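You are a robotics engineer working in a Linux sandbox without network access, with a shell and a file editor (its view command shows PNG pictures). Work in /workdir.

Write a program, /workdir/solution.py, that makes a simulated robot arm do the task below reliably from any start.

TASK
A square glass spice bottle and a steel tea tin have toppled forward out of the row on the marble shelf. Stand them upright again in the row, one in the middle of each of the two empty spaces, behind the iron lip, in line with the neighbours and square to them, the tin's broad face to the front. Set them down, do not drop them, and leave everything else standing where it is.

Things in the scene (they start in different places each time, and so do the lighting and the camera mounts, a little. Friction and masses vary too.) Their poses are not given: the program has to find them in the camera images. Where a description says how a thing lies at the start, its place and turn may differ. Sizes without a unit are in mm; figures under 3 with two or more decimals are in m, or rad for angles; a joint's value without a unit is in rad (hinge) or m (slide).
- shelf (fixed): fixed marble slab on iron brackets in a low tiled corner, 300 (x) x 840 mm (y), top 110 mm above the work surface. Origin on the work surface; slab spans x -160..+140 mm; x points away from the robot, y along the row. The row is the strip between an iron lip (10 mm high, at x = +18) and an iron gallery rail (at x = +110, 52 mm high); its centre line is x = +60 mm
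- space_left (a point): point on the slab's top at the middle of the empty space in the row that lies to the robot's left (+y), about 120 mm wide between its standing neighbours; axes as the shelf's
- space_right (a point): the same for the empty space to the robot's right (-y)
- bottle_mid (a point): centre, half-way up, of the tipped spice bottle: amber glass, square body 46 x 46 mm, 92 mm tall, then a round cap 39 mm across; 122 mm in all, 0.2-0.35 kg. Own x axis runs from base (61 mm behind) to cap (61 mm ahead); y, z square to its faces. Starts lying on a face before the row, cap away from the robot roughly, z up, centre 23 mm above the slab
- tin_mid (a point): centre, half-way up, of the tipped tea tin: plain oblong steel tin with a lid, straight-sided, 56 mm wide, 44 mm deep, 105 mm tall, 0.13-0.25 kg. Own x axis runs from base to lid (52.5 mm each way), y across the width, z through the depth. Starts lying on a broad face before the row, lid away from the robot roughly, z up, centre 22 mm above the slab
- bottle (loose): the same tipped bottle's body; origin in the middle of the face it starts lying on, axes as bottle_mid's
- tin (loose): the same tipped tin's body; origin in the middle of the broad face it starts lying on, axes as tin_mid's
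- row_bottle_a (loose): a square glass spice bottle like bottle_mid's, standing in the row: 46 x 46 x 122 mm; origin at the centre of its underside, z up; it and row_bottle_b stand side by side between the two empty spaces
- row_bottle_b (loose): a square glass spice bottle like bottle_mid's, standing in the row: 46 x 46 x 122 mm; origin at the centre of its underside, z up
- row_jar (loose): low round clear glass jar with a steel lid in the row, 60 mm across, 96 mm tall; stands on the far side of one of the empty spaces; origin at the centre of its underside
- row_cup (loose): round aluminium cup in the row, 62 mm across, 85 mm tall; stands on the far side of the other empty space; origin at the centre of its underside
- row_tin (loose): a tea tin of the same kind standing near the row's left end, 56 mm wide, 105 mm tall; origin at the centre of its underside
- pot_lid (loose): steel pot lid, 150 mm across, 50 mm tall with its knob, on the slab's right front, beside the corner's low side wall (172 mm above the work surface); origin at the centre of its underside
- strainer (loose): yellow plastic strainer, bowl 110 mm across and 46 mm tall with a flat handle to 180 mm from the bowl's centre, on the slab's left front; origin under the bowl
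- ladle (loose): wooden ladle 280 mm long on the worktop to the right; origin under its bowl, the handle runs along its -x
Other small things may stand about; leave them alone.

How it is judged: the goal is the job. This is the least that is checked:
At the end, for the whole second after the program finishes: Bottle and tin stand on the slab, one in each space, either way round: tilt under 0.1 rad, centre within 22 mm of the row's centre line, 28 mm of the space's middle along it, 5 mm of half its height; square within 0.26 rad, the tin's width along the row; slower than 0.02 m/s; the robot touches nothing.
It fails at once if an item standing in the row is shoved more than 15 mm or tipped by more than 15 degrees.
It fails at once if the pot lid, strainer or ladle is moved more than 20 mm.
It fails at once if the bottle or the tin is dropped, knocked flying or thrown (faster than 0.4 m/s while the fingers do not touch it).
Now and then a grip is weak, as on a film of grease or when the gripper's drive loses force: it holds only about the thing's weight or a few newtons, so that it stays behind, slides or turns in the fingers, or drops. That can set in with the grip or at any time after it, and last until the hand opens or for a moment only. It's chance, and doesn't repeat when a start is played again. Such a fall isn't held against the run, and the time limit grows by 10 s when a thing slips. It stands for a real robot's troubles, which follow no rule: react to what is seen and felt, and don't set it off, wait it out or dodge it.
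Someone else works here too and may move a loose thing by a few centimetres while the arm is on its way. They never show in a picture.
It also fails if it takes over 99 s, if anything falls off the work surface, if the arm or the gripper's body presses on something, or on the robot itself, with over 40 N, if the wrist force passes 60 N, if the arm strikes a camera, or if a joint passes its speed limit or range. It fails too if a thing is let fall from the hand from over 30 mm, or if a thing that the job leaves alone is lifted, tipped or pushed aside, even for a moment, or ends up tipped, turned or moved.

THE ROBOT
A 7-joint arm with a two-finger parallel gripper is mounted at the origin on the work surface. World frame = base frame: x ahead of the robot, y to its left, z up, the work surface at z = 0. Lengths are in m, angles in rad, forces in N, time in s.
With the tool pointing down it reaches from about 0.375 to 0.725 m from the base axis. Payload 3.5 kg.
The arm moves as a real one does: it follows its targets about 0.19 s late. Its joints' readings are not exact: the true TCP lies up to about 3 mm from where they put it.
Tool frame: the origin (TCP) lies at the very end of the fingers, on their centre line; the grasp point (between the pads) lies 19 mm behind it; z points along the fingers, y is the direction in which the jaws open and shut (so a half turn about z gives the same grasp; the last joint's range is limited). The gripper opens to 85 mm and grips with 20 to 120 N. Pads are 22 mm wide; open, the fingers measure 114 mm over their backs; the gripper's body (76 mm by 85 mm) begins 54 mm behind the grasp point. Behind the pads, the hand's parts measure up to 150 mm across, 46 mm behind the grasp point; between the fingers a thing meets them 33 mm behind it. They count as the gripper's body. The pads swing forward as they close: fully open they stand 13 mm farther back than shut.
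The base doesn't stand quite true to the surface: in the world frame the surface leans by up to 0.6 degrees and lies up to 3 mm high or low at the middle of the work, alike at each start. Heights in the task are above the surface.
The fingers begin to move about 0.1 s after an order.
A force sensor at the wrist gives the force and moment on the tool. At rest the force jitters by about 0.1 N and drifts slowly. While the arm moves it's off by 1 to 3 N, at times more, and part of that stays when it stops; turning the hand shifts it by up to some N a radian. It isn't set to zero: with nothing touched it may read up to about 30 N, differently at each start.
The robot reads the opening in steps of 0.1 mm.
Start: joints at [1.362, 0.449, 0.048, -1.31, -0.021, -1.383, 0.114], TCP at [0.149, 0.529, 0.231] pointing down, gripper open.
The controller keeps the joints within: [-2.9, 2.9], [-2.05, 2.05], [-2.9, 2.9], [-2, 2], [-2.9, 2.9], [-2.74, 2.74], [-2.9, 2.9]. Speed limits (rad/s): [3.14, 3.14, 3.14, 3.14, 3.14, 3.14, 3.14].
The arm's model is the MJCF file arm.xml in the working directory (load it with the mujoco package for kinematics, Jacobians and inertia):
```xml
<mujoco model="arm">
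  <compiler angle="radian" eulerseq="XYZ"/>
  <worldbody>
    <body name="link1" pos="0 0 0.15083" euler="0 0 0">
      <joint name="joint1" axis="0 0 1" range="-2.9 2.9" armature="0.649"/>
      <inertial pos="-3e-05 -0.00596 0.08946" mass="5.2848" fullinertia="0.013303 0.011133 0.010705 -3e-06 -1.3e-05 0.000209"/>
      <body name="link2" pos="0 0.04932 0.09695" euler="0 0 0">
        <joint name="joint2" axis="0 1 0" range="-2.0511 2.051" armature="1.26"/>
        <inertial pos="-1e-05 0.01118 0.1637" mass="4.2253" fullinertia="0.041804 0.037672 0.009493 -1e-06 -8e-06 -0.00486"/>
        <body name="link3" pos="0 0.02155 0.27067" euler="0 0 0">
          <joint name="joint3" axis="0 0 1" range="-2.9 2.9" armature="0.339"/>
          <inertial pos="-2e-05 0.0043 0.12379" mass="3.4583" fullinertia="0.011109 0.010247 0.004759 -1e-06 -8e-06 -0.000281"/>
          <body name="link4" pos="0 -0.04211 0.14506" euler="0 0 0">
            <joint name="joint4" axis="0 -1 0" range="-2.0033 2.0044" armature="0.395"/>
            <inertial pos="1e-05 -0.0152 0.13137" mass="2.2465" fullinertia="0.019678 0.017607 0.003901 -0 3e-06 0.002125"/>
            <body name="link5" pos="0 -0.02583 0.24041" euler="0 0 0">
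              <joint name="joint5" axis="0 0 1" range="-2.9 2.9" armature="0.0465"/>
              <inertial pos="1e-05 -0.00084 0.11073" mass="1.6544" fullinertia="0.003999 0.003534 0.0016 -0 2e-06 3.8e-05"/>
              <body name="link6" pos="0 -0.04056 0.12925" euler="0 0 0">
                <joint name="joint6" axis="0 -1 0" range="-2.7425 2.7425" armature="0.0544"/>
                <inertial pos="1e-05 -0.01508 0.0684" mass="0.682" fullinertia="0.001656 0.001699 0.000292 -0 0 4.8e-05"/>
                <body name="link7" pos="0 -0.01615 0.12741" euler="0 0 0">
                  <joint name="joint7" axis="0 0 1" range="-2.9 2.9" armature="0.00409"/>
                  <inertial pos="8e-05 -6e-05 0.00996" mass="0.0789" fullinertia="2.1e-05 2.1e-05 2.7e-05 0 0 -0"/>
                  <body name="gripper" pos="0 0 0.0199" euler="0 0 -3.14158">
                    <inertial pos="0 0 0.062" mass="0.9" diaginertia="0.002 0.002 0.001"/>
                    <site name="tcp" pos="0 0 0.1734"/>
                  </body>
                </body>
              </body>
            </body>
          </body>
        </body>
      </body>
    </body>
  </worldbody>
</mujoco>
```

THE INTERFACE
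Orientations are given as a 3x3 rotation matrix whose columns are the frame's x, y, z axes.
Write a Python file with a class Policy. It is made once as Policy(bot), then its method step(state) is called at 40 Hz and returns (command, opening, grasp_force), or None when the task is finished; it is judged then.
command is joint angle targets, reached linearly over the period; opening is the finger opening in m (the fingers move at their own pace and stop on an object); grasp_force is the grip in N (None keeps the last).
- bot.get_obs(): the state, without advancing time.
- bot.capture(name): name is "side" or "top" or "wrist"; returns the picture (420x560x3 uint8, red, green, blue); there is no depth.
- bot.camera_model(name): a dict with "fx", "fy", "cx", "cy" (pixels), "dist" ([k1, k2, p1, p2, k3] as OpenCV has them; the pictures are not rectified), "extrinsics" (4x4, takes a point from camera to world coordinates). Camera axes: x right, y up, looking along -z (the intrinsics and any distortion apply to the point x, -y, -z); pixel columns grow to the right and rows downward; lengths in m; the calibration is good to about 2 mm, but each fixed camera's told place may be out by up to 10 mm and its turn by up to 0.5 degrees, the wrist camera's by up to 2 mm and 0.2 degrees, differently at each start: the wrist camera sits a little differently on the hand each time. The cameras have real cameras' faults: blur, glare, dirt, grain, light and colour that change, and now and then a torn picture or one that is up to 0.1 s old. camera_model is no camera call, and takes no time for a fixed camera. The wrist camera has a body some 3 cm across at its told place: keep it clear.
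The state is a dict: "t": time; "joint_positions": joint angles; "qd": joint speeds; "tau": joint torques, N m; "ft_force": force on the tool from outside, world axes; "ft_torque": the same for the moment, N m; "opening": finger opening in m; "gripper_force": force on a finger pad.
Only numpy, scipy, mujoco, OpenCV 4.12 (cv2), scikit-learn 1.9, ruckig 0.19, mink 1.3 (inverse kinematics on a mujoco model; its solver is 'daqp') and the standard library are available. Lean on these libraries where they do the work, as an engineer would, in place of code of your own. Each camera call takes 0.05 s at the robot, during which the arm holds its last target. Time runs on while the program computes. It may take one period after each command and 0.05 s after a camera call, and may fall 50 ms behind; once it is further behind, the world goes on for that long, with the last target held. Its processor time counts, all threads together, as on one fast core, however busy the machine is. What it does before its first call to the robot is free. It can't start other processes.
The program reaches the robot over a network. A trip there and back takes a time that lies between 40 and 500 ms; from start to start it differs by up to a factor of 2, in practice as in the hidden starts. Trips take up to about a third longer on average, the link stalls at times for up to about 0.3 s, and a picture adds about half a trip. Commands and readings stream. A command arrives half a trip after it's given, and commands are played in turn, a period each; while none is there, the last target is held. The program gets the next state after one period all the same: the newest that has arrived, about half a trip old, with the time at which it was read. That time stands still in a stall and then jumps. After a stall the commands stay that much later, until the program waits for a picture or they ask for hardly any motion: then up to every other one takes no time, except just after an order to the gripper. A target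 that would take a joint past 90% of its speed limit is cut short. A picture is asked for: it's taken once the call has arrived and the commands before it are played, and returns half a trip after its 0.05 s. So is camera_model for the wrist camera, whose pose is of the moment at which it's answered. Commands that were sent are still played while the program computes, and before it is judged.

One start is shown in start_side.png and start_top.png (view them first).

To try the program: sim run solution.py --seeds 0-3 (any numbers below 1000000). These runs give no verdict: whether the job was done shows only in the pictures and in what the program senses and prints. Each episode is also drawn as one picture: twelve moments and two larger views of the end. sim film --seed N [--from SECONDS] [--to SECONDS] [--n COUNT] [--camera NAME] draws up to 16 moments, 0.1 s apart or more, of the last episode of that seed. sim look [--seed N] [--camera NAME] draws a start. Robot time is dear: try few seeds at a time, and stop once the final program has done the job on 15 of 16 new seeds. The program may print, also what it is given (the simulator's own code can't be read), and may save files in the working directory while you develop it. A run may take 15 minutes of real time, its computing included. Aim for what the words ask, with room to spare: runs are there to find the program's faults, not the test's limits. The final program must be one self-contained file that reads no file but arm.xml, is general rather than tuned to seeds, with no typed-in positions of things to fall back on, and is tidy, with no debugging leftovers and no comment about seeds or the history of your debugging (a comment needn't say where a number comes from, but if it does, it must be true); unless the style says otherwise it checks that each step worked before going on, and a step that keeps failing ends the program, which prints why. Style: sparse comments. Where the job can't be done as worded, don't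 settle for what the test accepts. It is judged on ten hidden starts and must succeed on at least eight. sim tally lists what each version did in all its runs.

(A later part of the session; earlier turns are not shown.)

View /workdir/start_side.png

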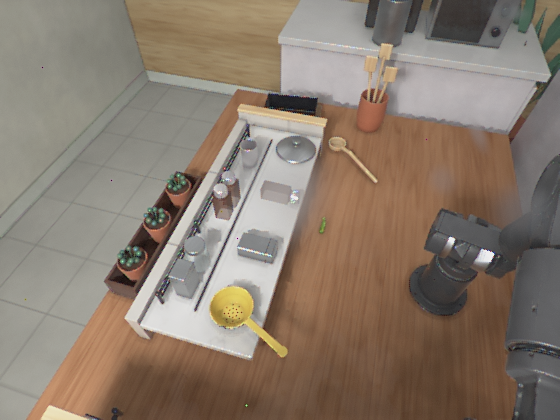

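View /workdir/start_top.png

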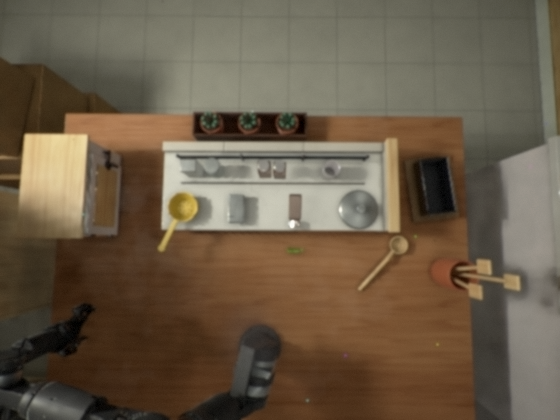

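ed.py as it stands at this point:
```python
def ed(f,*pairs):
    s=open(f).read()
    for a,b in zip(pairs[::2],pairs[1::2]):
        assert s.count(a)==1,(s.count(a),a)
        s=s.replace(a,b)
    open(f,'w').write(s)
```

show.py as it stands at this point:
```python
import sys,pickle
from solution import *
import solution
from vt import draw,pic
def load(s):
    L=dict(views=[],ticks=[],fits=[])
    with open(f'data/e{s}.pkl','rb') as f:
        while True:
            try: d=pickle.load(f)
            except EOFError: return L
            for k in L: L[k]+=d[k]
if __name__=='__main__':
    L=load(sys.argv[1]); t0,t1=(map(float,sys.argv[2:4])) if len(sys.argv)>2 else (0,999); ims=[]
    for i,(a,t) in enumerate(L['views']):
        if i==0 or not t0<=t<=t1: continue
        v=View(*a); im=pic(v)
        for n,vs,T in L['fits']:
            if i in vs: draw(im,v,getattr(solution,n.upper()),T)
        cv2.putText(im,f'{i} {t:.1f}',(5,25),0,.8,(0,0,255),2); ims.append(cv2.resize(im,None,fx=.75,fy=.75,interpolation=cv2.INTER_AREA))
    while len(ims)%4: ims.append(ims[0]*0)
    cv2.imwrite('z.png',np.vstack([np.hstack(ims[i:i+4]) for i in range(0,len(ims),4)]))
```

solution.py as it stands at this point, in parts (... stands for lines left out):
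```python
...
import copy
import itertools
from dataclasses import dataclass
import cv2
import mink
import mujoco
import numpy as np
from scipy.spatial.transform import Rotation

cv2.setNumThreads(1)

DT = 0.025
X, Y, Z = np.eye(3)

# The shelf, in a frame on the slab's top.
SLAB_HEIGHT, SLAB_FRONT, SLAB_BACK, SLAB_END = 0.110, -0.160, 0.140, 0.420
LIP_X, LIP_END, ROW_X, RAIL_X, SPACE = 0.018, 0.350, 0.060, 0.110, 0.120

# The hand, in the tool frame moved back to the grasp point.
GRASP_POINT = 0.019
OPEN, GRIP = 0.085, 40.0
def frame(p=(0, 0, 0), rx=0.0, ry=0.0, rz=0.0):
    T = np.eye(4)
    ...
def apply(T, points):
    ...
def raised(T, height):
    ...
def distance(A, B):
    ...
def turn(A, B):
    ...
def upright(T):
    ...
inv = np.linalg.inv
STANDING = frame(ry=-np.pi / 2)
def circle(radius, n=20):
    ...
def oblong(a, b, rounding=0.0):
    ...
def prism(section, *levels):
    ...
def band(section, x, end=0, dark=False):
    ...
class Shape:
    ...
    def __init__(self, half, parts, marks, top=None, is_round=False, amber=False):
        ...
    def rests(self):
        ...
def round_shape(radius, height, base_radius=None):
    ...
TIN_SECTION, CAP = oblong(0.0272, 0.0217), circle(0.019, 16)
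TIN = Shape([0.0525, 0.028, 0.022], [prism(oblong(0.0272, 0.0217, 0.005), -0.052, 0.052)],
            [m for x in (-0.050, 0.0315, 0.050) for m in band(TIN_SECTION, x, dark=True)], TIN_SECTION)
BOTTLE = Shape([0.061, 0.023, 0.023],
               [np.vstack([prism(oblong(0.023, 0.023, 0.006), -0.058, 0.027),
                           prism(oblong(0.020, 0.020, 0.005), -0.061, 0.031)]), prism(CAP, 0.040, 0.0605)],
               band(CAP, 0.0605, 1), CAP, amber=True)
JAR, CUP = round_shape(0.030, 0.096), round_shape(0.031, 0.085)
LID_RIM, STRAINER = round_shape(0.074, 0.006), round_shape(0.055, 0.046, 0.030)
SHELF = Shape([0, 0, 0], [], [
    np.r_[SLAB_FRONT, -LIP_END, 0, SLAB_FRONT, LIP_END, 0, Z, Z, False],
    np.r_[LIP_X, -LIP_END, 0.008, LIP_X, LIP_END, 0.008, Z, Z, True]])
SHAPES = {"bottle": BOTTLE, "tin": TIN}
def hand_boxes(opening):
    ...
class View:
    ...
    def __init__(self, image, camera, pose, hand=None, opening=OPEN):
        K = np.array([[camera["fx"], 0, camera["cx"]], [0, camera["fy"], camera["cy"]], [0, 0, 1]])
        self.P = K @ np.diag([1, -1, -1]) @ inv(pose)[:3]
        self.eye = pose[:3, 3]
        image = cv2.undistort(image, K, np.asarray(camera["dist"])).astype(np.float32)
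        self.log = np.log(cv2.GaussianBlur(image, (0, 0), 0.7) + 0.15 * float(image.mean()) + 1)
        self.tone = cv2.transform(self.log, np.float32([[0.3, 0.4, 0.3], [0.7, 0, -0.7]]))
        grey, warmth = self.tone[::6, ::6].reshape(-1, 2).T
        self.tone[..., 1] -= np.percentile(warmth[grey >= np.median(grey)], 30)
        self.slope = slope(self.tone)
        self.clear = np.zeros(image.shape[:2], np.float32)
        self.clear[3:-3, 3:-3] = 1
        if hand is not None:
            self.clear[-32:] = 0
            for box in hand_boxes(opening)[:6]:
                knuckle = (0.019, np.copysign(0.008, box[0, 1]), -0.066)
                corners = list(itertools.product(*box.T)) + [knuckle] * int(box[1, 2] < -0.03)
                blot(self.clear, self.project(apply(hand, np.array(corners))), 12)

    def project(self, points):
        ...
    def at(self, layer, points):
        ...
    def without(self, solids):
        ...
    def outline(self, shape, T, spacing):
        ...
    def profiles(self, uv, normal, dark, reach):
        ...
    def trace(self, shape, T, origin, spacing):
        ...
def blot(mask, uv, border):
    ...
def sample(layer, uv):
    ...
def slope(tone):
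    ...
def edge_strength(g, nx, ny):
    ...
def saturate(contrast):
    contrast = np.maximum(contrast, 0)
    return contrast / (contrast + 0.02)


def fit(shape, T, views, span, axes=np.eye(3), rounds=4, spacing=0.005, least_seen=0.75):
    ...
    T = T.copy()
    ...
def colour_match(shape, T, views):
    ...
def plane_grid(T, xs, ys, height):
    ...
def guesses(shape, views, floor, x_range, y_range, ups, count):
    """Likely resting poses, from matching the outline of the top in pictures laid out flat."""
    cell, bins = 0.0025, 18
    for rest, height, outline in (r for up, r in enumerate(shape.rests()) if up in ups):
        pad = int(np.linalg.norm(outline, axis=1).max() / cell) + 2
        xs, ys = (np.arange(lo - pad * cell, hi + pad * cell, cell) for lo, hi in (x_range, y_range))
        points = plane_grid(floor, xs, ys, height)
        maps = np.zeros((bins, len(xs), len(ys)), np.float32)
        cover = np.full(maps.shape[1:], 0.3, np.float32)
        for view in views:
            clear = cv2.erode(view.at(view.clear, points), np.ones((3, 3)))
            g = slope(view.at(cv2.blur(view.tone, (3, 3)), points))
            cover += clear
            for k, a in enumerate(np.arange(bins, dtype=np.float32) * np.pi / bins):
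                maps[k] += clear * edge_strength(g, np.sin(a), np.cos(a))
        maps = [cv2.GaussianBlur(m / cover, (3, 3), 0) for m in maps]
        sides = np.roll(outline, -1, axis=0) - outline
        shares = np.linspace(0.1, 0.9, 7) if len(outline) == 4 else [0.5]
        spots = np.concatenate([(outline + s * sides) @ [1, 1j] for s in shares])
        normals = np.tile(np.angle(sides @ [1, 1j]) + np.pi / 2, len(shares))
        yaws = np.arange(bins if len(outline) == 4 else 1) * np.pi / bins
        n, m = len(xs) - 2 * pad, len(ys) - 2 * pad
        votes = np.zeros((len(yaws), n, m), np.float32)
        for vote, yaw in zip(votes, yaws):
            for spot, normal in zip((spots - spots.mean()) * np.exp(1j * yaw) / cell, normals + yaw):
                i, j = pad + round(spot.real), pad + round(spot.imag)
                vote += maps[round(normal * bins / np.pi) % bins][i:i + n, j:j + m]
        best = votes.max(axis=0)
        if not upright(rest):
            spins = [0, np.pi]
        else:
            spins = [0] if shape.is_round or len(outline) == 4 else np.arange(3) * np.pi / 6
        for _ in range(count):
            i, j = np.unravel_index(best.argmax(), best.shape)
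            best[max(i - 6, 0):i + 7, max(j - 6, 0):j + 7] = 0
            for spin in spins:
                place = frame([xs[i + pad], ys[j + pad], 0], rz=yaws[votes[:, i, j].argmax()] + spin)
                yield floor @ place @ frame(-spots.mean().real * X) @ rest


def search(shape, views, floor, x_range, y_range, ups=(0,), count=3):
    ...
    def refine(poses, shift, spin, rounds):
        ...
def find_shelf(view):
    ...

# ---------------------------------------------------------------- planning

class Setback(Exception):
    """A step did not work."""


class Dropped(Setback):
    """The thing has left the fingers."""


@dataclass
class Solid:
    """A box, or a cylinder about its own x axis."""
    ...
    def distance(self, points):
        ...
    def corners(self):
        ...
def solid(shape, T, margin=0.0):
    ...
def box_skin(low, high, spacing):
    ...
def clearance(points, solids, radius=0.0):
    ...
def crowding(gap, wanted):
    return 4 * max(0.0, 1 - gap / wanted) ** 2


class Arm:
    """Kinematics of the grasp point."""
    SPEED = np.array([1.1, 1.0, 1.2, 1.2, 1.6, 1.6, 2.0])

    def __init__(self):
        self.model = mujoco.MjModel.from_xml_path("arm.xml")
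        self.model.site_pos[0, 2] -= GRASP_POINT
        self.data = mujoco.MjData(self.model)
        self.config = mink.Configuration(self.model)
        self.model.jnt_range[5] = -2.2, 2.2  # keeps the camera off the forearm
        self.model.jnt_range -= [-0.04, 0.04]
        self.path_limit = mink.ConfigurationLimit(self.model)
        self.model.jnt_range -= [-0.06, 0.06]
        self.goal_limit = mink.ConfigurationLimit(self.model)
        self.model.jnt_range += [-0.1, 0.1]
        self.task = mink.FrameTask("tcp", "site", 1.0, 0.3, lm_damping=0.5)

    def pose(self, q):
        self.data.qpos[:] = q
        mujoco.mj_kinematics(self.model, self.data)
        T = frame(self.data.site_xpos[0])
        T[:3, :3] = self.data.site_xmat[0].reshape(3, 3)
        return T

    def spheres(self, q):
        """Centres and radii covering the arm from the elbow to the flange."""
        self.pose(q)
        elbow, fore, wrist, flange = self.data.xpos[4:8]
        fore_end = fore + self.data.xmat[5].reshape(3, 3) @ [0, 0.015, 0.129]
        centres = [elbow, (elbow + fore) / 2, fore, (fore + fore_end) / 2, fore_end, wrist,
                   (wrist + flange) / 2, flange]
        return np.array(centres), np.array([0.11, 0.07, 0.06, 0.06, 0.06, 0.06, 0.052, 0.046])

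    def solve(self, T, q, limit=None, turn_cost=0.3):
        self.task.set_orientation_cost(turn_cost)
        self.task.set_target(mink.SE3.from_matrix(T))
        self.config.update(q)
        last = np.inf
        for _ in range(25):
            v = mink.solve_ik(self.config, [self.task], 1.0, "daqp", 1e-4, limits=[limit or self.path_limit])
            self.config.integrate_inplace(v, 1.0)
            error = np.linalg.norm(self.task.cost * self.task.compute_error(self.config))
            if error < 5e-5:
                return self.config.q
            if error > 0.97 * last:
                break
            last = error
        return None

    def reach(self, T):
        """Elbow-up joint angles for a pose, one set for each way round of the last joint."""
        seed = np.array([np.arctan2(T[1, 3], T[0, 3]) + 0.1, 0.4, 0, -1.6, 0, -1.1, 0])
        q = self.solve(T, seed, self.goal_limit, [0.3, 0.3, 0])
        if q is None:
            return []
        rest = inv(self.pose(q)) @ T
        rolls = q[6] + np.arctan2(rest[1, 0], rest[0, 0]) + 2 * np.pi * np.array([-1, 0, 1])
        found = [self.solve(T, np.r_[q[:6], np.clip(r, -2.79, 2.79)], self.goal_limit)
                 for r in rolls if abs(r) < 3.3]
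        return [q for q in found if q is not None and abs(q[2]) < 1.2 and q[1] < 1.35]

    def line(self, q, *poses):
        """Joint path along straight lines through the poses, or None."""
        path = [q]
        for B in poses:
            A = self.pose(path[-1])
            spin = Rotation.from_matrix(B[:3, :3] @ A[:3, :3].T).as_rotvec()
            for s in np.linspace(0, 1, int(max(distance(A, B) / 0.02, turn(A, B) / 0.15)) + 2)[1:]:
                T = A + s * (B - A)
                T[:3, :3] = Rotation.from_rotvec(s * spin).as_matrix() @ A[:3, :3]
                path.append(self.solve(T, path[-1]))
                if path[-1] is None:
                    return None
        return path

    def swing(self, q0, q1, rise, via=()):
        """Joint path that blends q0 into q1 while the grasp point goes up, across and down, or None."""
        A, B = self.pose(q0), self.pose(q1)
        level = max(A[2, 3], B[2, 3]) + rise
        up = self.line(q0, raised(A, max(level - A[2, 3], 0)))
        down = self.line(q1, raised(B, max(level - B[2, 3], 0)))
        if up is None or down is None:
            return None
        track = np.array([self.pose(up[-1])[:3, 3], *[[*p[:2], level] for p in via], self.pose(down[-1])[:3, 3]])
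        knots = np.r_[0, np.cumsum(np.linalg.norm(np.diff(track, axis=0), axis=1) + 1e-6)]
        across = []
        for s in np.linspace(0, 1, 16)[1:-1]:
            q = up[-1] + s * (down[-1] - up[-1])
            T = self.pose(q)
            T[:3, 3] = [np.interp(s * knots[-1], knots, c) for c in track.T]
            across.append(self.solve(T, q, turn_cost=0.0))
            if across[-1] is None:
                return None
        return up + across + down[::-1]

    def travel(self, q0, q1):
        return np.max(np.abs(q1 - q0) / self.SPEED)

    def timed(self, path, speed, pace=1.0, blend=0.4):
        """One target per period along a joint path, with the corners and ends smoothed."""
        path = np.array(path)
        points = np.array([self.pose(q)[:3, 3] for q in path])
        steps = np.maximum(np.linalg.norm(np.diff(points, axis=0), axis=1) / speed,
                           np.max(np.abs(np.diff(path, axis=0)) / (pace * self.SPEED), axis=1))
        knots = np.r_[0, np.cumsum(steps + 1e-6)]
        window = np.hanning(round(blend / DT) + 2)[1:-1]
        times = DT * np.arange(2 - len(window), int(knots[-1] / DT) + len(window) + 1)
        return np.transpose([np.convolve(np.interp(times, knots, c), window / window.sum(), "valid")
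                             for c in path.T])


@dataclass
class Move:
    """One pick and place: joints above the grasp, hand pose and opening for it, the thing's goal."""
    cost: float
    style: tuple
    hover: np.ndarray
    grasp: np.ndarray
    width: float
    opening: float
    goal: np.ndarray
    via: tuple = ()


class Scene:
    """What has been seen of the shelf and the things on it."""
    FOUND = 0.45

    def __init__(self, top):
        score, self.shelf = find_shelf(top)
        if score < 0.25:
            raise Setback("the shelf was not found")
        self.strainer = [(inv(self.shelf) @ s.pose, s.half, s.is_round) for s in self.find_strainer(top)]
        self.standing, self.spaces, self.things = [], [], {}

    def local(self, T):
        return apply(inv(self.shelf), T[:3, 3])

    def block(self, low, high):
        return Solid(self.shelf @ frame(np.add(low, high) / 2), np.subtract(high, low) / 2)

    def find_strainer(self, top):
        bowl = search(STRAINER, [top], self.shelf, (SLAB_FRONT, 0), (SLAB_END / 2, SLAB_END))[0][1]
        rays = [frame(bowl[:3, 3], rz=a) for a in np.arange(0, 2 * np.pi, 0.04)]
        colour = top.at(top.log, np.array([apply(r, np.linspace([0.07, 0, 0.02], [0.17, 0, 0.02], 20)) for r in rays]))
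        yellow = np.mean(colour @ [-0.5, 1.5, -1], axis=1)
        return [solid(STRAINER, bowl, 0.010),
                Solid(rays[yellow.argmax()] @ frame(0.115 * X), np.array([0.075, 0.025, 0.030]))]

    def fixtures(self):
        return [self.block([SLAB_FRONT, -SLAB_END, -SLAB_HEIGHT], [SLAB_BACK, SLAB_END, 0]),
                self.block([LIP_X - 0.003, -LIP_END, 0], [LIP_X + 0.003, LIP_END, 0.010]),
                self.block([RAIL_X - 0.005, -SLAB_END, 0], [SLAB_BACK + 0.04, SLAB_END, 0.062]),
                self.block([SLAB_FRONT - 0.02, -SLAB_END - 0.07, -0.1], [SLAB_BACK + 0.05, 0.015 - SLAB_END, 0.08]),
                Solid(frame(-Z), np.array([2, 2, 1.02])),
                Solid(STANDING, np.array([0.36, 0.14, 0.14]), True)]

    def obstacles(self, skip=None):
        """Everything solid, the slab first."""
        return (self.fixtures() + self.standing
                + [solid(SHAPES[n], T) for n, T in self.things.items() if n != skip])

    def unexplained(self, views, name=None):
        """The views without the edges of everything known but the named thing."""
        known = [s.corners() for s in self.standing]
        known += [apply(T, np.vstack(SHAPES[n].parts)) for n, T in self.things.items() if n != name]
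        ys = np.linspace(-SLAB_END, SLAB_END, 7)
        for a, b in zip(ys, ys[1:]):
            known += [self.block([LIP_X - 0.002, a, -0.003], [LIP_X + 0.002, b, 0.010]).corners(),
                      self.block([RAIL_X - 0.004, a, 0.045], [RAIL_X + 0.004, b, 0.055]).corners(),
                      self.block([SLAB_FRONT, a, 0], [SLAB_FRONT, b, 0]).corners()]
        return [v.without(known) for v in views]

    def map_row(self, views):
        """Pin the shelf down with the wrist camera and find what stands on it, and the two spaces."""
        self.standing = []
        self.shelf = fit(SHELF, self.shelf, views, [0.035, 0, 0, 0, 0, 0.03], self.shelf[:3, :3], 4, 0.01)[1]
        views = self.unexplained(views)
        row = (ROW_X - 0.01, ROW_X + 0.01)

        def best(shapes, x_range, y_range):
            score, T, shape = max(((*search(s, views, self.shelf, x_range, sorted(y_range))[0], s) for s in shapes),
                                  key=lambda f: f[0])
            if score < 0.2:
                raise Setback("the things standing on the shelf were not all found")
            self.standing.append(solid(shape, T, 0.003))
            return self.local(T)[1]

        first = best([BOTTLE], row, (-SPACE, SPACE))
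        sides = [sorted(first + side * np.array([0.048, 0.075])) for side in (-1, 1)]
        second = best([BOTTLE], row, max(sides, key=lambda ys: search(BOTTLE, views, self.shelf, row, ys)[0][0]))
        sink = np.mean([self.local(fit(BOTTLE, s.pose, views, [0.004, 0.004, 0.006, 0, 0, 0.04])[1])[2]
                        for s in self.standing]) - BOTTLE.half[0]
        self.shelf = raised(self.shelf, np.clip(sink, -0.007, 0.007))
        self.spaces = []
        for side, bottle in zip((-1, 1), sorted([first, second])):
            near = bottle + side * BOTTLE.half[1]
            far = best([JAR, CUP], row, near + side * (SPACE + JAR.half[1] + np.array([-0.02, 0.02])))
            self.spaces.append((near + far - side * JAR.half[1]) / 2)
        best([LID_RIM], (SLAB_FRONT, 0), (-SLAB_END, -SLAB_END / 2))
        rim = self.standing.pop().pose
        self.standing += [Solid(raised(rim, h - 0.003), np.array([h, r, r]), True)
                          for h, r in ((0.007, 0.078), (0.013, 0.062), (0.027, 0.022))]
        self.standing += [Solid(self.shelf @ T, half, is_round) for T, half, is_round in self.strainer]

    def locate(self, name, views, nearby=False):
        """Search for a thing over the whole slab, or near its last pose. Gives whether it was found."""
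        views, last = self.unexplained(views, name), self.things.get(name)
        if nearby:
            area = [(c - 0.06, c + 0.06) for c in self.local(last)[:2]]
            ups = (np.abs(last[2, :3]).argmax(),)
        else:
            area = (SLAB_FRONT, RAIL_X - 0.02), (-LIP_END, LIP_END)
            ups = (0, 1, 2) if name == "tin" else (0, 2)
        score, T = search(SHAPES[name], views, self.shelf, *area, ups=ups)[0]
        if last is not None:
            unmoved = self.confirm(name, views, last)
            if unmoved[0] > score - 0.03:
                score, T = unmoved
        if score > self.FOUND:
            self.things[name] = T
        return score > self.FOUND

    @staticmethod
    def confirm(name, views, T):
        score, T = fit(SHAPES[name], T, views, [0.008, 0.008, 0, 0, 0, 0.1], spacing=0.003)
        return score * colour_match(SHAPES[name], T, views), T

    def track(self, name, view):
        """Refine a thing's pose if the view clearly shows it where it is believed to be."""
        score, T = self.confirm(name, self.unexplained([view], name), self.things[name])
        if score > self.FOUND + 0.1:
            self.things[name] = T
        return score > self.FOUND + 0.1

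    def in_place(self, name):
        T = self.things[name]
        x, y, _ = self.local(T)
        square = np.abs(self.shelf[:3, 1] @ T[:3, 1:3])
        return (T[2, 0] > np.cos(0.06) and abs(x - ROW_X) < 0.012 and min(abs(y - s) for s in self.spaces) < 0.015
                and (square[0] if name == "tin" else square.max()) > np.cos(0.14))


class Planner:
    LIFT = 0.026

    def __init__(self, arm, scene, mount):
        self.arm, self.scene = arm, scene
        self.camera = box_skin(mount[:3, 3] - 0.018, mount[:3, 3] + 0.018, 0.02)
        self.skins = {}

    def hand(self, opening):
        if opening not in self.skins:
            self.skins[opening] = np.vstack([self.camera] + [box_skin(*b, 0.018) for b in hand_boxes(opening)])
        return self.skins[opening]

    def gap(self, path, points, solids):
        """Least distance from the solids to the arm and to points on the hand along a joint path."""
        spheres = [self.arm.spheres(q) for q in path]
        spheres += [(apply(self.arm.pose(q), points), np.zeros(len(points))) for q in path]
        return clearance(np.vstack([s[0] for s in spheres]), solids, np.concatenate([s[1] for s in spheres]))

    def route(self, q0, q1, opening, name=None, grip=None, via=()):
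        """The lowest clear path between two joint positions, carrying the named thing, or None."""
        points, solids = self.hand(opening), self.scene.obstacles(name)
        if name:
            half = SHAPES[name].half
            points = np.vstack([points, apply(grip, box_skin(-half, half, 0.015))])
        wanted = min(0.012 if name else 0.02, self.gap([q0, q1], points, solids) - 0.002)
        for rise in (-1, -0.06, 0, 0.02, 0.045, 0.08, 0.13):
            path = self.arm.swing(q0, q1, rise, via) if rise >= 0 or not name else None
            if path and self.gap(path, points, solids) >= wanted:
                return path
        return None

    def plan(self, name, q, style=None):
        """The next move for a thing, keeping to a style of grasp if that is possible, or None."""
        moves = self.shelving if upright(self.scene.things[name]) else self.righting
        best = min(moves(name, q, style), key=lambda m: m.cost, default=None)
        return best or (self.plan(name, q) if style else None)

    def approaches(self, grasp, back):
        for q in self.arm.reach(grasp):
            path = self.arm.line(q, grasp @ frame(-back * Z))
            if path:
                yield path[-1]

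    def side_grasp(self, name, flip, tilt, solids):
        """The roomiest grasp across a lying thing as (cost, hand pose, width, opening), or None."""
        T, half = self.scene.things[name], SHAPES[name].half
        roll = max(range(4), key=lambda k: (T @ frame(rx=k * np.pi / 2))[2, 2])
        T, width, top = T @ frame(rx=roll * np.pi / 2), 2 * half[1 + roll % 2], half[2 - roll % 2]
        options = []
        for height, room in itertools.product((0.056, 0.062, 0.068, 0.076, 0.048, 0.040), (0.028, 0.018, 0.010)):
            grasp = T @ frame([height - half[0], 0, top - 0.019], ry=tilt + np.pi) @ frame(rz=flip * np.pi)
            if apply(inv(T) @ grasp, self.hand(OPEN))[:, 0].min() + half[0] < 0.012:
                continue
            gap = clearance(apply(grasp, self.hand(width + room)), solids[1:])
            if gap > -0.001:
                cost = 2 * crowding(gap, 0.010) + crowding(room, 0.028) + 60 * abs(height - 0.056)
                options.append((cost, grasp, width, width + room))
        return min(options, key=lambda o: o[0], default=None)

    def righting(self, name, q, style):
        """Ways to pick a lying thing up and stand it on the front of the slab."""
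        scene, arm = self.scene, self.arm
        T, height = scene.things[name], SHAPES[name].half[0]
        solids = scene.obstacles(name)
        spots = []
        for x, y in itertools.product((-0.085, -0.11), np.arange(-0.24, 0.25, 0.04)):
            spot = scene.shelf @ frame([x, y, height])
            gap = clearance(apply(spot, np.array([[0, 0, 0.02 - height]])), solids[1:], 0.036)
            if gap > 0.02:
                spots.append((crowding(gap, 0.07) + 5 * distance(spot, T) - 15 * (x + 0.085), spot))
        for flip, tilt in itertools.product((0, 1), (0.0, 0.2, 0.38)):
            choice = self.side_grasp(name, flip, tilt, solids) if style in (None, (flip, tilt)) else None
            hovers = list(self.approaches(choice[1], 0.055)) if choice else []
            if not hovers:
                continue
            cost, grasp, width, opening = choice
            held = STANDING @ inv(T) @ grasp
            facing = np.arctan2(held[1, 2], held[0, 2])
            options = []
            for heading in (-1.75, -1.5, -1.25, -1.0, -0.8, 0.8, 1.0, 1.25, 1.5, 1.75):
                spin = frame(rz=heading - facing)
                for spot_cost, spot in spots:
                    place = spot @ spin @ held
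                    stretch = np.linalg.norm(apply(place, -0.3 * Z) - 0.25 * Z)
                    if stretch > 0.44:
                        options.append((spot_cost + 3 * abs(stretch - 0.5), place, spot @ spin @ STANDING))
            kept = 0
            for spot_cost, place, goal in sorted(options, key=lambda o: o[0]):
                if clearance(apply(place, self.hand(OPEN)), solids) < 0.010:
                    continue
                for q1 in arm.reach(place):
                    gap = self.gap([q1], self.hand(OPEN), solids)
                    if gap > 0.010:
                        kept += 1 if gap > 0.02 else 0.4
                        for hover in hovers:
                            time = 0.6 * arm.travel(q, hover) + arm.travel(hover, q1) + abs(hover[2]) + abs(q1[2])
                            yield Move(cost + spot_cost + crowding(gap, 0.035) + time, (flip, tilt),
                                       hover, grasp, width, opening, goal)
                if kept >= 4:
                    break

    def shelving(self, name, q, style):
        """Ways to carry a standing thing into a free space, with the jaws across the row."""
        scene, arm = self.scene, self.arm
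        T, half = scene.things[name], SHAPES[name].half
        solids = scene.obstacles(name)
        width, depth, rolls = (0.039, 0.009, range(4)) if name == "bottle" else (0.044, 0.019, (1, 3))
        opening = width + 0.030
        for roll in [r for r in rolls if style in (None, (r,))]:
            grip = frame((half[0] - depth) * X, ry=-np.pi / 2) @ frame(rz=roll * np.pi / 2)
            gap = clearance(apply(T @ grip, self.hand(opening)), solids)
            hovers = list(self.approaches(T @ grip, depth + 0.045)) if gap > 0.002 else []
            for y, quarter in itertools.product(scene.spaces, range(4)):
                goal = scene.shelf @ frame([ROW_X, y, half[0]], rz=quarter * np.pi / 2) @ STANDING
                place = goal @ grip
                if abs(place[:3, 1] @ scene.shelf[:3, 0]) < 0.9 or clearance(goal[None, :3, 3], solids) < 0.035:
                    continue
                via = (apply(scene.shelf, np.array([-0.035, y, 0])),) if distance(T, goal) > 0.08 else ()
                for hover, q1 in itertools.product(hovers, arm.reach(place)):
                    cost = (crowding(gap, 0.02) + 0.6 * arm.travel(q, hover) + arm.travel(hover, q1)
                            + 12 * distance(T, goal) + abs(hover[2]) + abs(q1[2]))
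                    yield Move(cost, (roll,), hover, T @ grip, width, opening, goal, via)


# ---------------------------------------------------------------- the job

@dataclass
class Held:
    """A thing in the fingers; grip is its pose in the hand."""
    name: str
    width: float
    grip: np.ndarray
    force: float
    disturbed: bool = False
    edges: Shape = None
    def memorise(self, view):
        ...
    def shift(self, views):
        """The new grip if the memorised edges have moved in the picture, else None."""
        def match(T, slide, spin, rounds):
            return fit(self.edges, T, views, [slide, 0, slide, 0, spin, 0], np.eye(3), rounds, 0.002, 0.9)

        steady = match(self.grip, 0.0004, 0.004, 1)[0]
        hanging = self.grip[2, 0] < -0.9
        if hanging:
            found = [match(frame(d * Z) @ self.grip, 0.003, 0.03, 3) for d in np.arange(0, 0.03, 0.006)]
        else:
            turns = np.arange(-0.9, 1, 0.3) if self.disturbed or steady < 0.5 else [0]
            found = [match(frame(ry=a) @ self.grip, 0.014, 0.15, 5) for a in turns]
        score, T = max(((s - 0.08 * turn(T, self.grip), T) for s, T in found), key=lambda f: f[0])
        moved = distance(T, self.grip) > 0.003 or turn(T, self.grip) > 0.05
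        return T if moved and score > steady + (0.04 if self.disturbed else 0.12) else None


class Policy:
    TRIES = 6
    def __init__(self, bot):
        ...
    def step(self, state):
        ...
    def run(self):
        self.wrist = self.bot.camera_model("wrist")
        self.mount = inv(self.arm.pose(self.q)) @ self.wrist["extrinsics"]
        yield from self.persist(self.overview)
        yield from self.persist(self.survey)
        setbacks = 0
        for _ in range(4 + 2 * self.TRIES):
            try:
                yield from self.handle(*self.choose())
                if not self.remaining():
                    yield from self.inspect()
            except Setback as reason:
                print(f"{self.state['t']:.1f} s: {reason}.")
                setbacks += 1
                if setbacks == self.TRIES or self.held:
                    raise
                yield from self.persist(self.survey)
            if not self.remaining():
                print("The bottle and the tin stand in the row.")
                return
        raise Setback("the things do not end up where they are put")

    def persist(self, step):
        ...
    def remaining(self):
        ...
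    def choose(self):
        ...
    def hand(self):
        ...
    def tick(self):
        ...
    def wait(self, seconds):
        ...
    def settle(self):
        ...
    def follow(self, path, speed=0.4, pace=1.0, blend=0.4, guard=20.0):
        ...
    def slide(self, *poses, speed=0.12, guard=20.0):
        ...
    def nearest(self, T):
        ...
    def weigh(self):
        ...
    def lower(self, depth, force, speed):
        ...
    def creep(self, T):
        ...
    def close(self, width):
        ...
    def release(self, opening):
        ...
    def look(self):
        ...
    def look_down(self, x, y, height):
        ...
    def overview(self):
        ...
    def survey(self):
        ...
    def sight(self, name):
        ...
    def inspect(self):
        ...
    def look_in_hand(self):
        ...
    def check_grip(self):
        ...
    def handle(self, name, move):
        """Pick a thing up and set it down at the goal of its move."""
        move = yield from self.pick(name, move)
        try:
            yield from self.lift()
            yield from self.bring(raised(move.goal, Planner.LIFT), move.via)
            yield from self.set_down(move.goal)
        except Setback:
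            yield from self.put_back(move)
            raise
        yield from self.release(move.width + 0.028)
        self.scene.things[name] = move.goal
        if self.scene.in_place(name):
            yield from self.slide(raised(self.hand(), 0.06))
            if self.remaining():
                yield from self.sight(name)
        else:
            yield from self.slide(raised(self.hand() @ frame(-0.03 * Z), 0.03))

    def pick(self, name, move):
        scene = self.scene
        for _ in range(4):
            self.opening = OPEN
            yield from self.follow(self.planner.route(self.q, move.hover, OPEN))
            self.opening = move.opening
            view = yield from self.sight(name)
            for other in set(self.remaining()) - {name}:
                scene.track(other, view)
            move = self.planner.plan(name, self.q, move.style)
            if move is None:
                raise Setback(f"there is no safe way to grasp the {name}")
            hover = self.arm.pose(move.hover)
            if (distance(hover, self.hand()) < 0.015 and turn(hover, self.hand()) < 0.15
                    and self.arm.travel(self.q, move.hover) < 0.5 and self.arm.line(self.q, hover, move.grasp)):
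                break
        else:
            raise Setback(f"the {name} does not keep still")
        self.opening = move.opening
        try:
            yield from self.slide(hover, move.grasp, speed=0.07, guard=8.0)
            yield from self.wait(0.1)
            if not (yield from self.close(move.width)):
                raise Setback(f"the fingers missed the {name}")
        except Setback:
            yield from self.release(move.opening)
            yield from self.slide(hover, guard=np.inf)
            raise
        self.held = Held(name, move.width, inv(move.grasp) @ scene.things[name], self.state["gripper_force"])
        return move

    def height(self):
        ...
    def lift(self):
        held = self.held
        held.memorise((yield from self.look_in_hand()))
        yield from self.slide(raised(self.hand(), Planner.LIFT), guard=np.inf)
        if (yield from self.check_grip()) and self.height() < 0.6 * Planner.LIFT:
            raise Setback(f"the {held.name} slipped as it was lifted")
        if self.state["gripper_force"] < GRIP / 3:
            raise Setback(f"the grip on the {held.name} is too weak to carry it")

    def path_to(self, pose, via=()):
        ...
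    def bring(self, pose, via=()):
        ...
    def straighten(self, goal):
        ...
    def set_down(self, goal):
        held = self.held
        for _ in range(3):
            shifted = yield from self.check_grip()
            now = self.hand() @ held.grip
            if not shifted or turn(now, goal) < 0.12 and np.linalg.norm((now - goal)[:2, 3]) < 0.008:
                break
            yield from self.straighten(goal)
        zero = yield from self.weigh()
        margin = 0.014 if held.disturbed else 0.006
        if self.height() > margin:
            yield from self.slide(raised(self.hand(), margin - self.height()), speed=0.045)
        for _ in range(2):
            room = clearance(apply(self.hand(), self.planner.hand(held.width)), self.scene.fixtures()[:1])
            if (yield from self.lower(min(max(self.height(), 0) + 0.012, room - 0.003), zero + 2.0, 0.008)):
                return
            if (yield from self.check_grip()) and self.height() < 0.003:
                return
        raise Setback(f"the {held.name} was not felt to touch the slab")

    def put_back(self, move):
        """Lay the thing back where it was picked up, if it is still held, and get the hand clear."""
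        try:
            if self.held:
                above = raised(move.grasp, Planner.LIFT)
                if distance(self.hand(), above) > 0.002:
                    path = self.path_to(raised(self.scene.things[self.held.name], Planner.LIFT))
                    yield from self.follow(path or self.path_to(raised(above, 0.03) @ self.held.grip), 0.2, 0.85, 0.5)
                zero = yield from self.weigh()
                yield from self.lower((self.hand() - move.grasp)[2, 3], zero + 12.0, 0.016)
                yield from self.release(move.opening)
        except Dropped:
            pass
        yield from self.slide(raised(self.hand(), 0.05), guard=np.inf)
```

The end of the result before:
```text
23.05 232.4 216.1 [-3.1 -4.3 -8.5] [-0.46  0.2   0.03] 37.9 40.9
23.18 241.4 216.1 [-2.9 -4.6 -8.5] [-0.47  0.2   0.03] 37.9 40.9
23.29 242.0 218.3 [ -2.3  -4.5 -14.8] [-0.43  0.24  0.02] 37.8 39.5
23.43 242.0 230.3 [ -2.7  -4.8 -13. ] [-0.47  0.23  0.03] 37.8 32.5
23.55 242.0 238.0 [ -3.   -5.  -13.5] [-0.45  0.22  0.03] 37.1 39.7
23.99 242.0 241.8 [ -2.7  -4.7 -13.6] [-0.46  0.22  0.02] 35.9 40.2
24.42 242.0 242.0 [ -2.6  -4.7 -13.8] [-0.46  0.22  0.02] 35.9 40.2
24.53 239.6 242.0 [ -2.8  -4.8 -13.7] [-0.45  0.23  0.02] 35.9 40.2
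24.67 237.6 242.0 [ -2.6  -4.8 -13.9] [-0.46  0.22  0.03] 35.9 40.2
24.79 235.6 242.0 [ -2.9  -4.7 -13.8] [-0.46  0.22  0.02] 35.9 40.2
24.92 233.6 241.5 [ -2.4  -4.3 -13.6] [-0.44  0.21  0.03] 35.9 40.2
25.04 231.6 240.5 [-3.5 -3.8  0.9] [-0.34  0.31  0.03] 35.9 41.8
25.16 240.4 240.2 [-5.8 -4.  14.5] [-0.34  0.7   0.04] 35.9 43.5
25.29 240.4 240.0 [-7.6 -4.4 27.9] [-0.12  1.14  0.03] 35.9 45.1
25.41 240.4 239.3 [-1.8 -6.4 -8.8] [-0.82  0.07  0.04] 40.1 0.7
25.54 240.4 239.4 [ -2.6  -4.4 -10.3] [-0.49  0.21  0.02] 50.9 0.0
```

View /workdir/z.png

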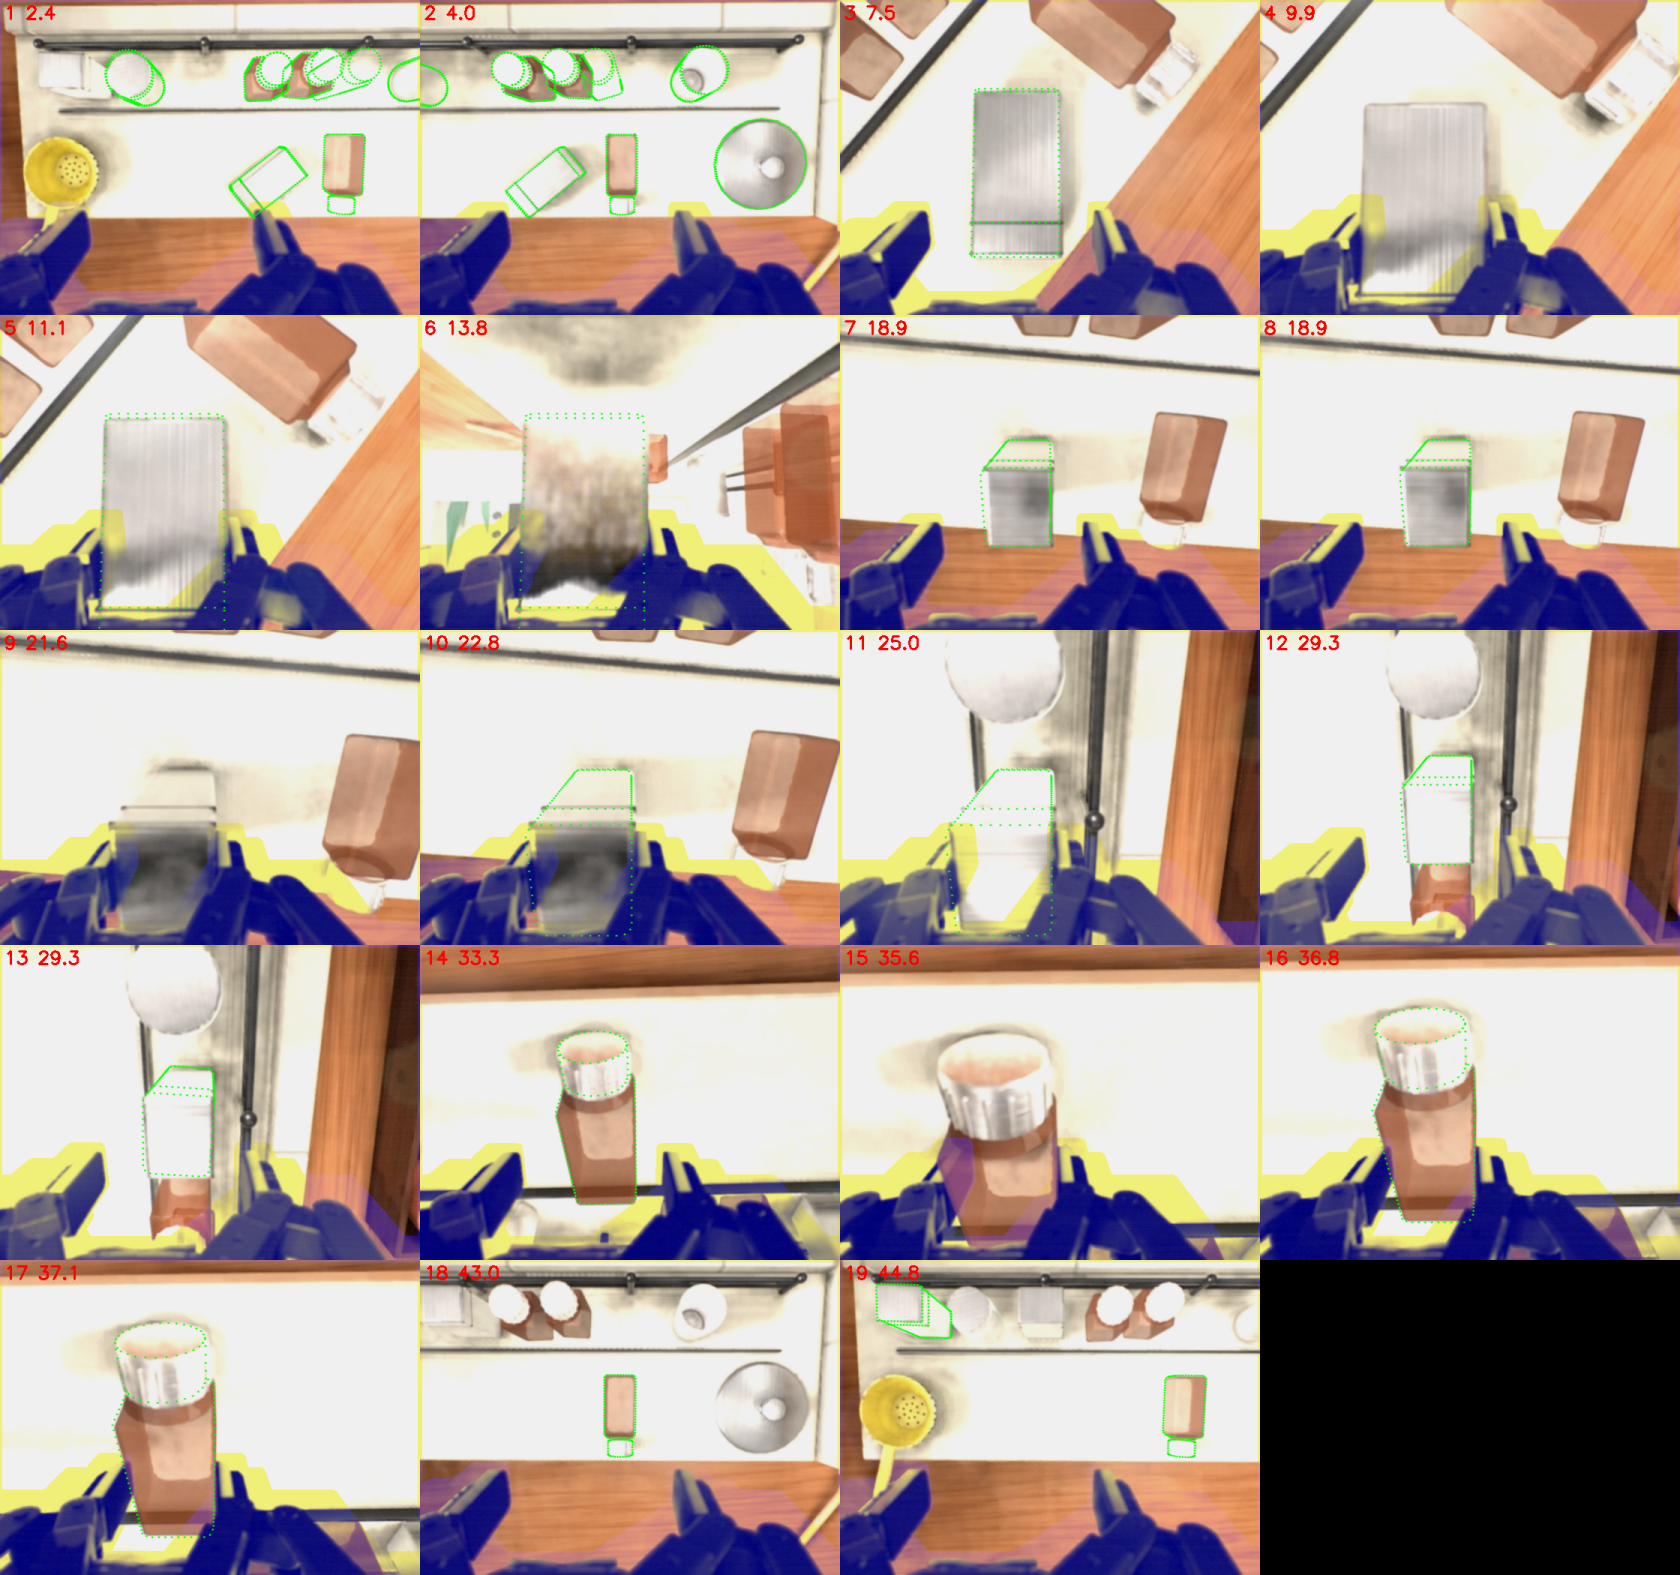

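```bash
cd /workdir; python - <<'E'
from ed import ed
ed('part1.py',"""        self.log = np.log(cv2.GaussianBlur(image, (0, 0), 0.7) + 0.15 * float(image.mean()) + 1)
""","""        image = cv2.GaussianBlur(image, (0, 0), 0.7)
        self.log = np.log(image + 0.15 * float(image.mean()) + 1)
""","""        grey, warmth = self.tone""","""        self.tone[..., 0] -= HL * np.log(HC - image[..., 1])  # brings out edges in washed-out parts
        grey, warmth = self.tone""","DT = 0.025\n","DT = 0.025\nHL,HC,SAT=0.4,290,.02\n","contrast + 0.02","contrast + SAT")
ed('part2.py',"""        views = self.unexplained(views)
        row =""","""        whole, views = views, self.unexplained(views)
        row =""","fit(BOTTLE, s.pose, views,","fit(BOTTLE, s.pose, whole,",
"""        best([LID_RIM]""","""        self.standing.append(self.block([LIP_X + 0.008, far + 0.02, 0], [RAIL_X, LIP_END + 0.01, 2 * TIN.half[0]]))
        best([LID_RIM]""",
"""            area = [(c - 0.06, c + 0.06) for c in self.local(last)[:2]]
""","""            area = [(c - 0.06, c + 0.06) for c in self.local(last)[:2]]
""",
"""            if unmoved[0] > score - 0.03:
                score, T = unmoved
""","""            trust = 0.15 if self.in_place(name) else 0.05
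            if unmoved[0] + trust > score:
                score, T = unmoved[0] + trust, unmoved[1]
            rolls = np.arange(0, 4, 2 if name == "tin" else 1) * np.pi / 2
            T = min((T @ frame(rx=roll) for roll in rolls), key=lambda same: turn(same, last))
""")
E
cat part1.py part2.py part3.py > solution.py; cat > reg.py <<'E'
from show import *
from multiprocessing import Pool
def one(a):
    s,par=a
    for k,v in par.items(): setattr(solution,k,v)
    L=load(s); V={}
    def v(i):
        if i not in V: V[i]=View(*L['views'][i][0])
        return V[i]
    sc=Scene(v(0)); sc.map_row([v(1),v(2)]); out=[]
    for n,vs,T in L['fits']:
        if n not in SHAPES or np.allclose(L['views'][vs[0]][0][3] if vs[0] else 0,np.eye(4)) or (vs==[1,2] and upright(T)) or (s==3000 and vs[0]>17): continue
        T=T.copy(); T[2,3]=sc.shelf[2,3]+SHAPES[n].half[np.abs(T[2,:3]).argmax()]
        W=sc.unexplained([v(i) for i in vs],n); t,T=sc.confirm(n,W,T); sc.things[n]=T
        if len(vs)==1: area=[(c-.06,c+.06) for c in sc.local(T)[:2]]; ups=(np.abs(T[2,:3]).argmax(),)
        else: area=(-.16,.09),(-.35,.35); ups=(0,1,2) if n=='tin' else (0,2)
        F=search(SHAPES[n],W,sc.shelf,*area,ups=ups)
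        ok=lambda A: distance(A,T)<.006 and A[:3,0]@T[:3,0]>.98 and (n=='bottle' or abs(A[:3,1]@T[:3,1])>.95)
        out.append((s,n,vs,t,max([f[0] for f in F if ok(f[1])],default=0),max([f[0] for f in F if not ok(f[1])],default=0)))
    return sc.shelf[2,3],out
if __name__=='__main__':
  for par in eval(sys.argv[2]):
    R=Pool(4).map(one,[(s,par) for s in eval(sys.argv[1])]); O=sum((r[1] for r in R),[]); A=np.array([o[3:] for o in O])
    print(par,[round(r[0]*1000) for r in R],'true',A[:,0].mean().round(3),np.sort(A[:,0])[:4].round(2),'margin',(A[:,0]-A[:,2]).mean().round(3),np.sort(A[:,0]-A[:,2])[:6].round(2),'missed',(A[:,1]<A[:,2]).sum(),len(A))
  for o in O:
    if o[4]<o[5]+.03: print(o[:3],np.round(o[3:],2))
E
OMP_NUM_THREADS=1 python reg.py "3000,3003,3014,3022,2009" "[dict(HL=0),dict(HL=.4,HC=290,SAT=.03),dict(HL=.4,HC=275,SAT=.025),dict(HL=.25,HC=270,SAT=.02),dict(HL=.4,HC=290,SAT=.02)]"
```

```text
{'HL': 0} [106, 112, 112, 103, 106] true 0.629 [0.12 0.18 0.18 0.27] margin 0.189 [-0.45 -0.45 -0.19 -0.04 -0.02 -0.01] missed 16 64
{'HL': 0.4, 'HC': 290, 'SAT': 0.03} [106, 113, 112, 103, 106] true 0.612 [0.11 0.17 0.17 0.24] margin 0.182 [-0.43 -0.43 -0.18 -0.07 -0.03 -0.01] missed 15 64
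{'HL': 0.4, 'HC': 275, 'SAT': 0.025} [106, 114, 112, 103, 106] true 0.641 [0.12 0.19 0.19 0.27] margin 0.186 [-0.45 -0.45 -0.18 -0.02 -0.01  0.03] missed 15 64
{'HL': 0.25, 'HC': 270, 'SAT': 0.02} [106, 113, 112, 103, 106] true 0.657 [0.12 0.2  0.2  0.26] margin 0.192 [-0.45 -0.45 -0.16 -0.04 -0.03  0.01] missed 16 64
{'HL': 0.4, 'HC': 290, 'SAT': 0.02} [106, 113, 112, 103, 106] true 0.663 [0.12 0.21 0.21 0.27] margin 0.189 [-0.45 -0.45 -0.17 -0.03 -0.03  0.01] missed 16 64
(3000, 'tin', [12]) [0.5  0.   0.31]
(3000, 'tin', [13]) [0.51 0.   0.35]
(3003, 'tin', [20]) [0.58 0.   0.53]
(3014, 'tin', [3]) [0.63 0.   0.35]
(3014, 'tin', [11]) [0.65 0.62 0.67]
(3014, 'bottle', [12]) [0.66 0.   0.48]
(3014, 'tin', [20]) [0.65 0.   0.51]
(2009, 'tin', [5]) [0.27 0.   0.26]
(2009, 'tin', [6]) [0.21 0.   0.66]
(2009, 'tin', [6]) [0.21 0.   0.66]
(2009, 'tin', [8]) [0.5  0.   0.32]
(2009, 'tin', [9]) [0.38 0.   0.28]
(2009, 'bottle', [12]) [0.44 0.45 0.47]
(2009, 'bottle', [13]) [0.12 0.   0.29]
(2009, 'bottle', [15]) [0.61 0.   0.28]
(2009, 'bottle', [16]) [0.67 0.   0.44]
```

```bash
cd /workdir; python - <<'E'
from ed import ed
ed('part1.py',"HL * np.log(HC - ","0.25 * np.log(270 - ","HL,HC,SAT=0.4,290,.02\n","","contrast + SAT","contrast + 0.02",
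"np.zeros((bins, len(xs), len(ys)), np.float32)","np.full((bins, len(xs), len(ys)), 0.08, np.float32)",
"""best[max(i - 6, 0):i + 7, max(j - 6, 0):j + 7]""","best[max(i - 4, 0):i + 5, max(j - 4, 0):j + 5]")
s=open('part2.py').read()
a=s.index("        score, T = search(SHAPES[name], views"); b=s.index("    @staticmethod\n    def confirm")
s=s[:a]+'''        score, T = search(SHAPES[name], views, self.shelf, *area, ups=ups, count=8 if nearby else 5)[0]
        found = score > (self.CLEAR if nearby else self.FOUND)
        if last is not None:
            trust = 0.15 if self.in_place(name) else 0.04
            unmoved, refined = self.confirm(name, views, last)
            if unmoved + trust > max(score, self.FOUND):
                found, T = True, refined
            rolls = np.arange(0, 4, 2 if name == "tin" else 1) * np.pi / 2
            T = min((T @ frame(rx=roll) for roll in rolls), key=lambda same: turn(same, last))
        if found:
            self.things[name] = T
        return found

    def correct_height(self, error):
        self.shelf = raised(self.shelf, error)
        self.things = {name: raised(T, error) for name, T in self.things.items()}

'''+s[b:]
open('part2.py','w').write(s)
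ed('part2.py',"FOUND = 0.45","FOUND, CLEAR = 0.48, 0.56","""        if score > self.FOUND + 0.1:
            self.things[name] = T
        return score > self.FOUND + 0.1
""","""        if score > self.CLEAR:
            self.things[name] = T
""","time = 0.6 * arm.travel(q, hover) + arm.travel(hover, q1) + abs(hover[2]) + abs(q1[2])",
"time = 0.6 * arm.travel(q, hover) + 2 * arm.travel(hover, q1) + abs(hover[2]) + abs(q1[2])")
ed('part3.py',"""                zero = yield from self.weigh()
                yield from self.lower((self.hand() - move.grasp)[2, 3], zero + 12.0, 0.016)
""","""                askew = turn(self.hand() @ self.held.grip, self.scene.things[self.held.name]) > 0.1
                if askew or self.height() > 0.003:
                    zero = yield from self.weigh()
                    yield from self.lower((self.hand() - move.grasp)[2, 3], zero + (10.0 if askew else 2.0), 0.010)
""","""zero + 2.0, 0.008)):
""","""zero + 2.0, 0.008)):
                if not (held.disturbed or held.hanging) and abs(self.height()) < 0.008:
                    self.scene.correct_height(0.7 * self.height())
""","""        hanging = self.grip[2, 0] < -0.9
        if hanging:""","        if self.hanging:","    force: float\n","    force: float\n    hanging: bool\n",
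"""inv(move.grasp) @ scene.things[name], self.state["gripper_force"])""","""inv(move.grasp) @ T, self.state["gripper_force"], upright(T))""",
"        self.held = Held(","        T = scene.things[name]\n        self.held = Held(",
"self.scene.things[name] = move.goal","self.scene.things[name] = raised(move.goal, SHAPES[name].half[0] - self.scene.local(move.goal)[2])",
"""                yield from self.persist(self.survey)
            if not""","""                if not isinstance(reason, Slipped):
                    yield from self.persist(self.survey)
            if not""",'Setback(f"the {held.name} slipped as','Slipped(f"the {held.name} slipped as','Setback(f"the grip on','Slipped(f"the grip on')
ed('part2.py','class Dropped','''class Slipped(Setback):
    """The thing did not come along when it was lifted."""


class Dropped''')
E
cat part1.py part2.py part3.py > solution.py; cat > reg2.py <<'E'
from show import *
from multiprocessing import Pool
import collections
def one(s):
    L=load(s); v=lambda i:View(*L['views'][i][0]); rng=np.random.default_rng(s)
    sc=Scene(v(0)); sc.map_row([v(1),v(2)]); out=[]
    for n,vs,T in L['fits']:
        if n not in SHAPES or np.allclose(L['views'][vs[0]][0][3],np.eye(4)) or (vs==[1,2] and upright(T)) or (s==3000 and vs[0]>17): continue
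        sc.shelf[2,3]=T[2,3]-SHAPES[n].half[np.abs(T[2,:3]).argmax()]; sc.things[n]=T
        if sc.in_place(n): continue
        W=[v(i) for i in vs]
        for k in range(6 if len(vs)==1 else 1):
            a=rng.uniform(0,7) if k>1 else np.arctan2(T[1,0],T[0,0])+k*np.pi; A=T.copy(); A[:2,3]+=rng.uniform(.015,.04)*np.array([np.cos(a),np.sin(a)]); sc.things[n]=A
            f=sc.locate(n,W,len(vs)==1); B=sc.things[n]
            r='lost' if not f else 'ok' if distance(B,T)<.006 and B[:3,0]@T[:3,0]>.98 else 'wrong'; out.append(r if r=='ok' else (r,s,n,vs[0]))
        sc.things[n]=T
    return out
if __name__=='__main__': print(collections.Counter(sum(Pool(4).map(one,eval(sys.argv[1])),[])))
E
OMP_NUM_THREADS=1 python reg2.py 3000,3003,3014,3022
```

```text
Counter({'ok': 107, ('lost', 3000, 'tin', 7): 6, ('lost', 3000, 'tin', 8): 4, ('wrong', 3003, 'tin', 16): 1})
```

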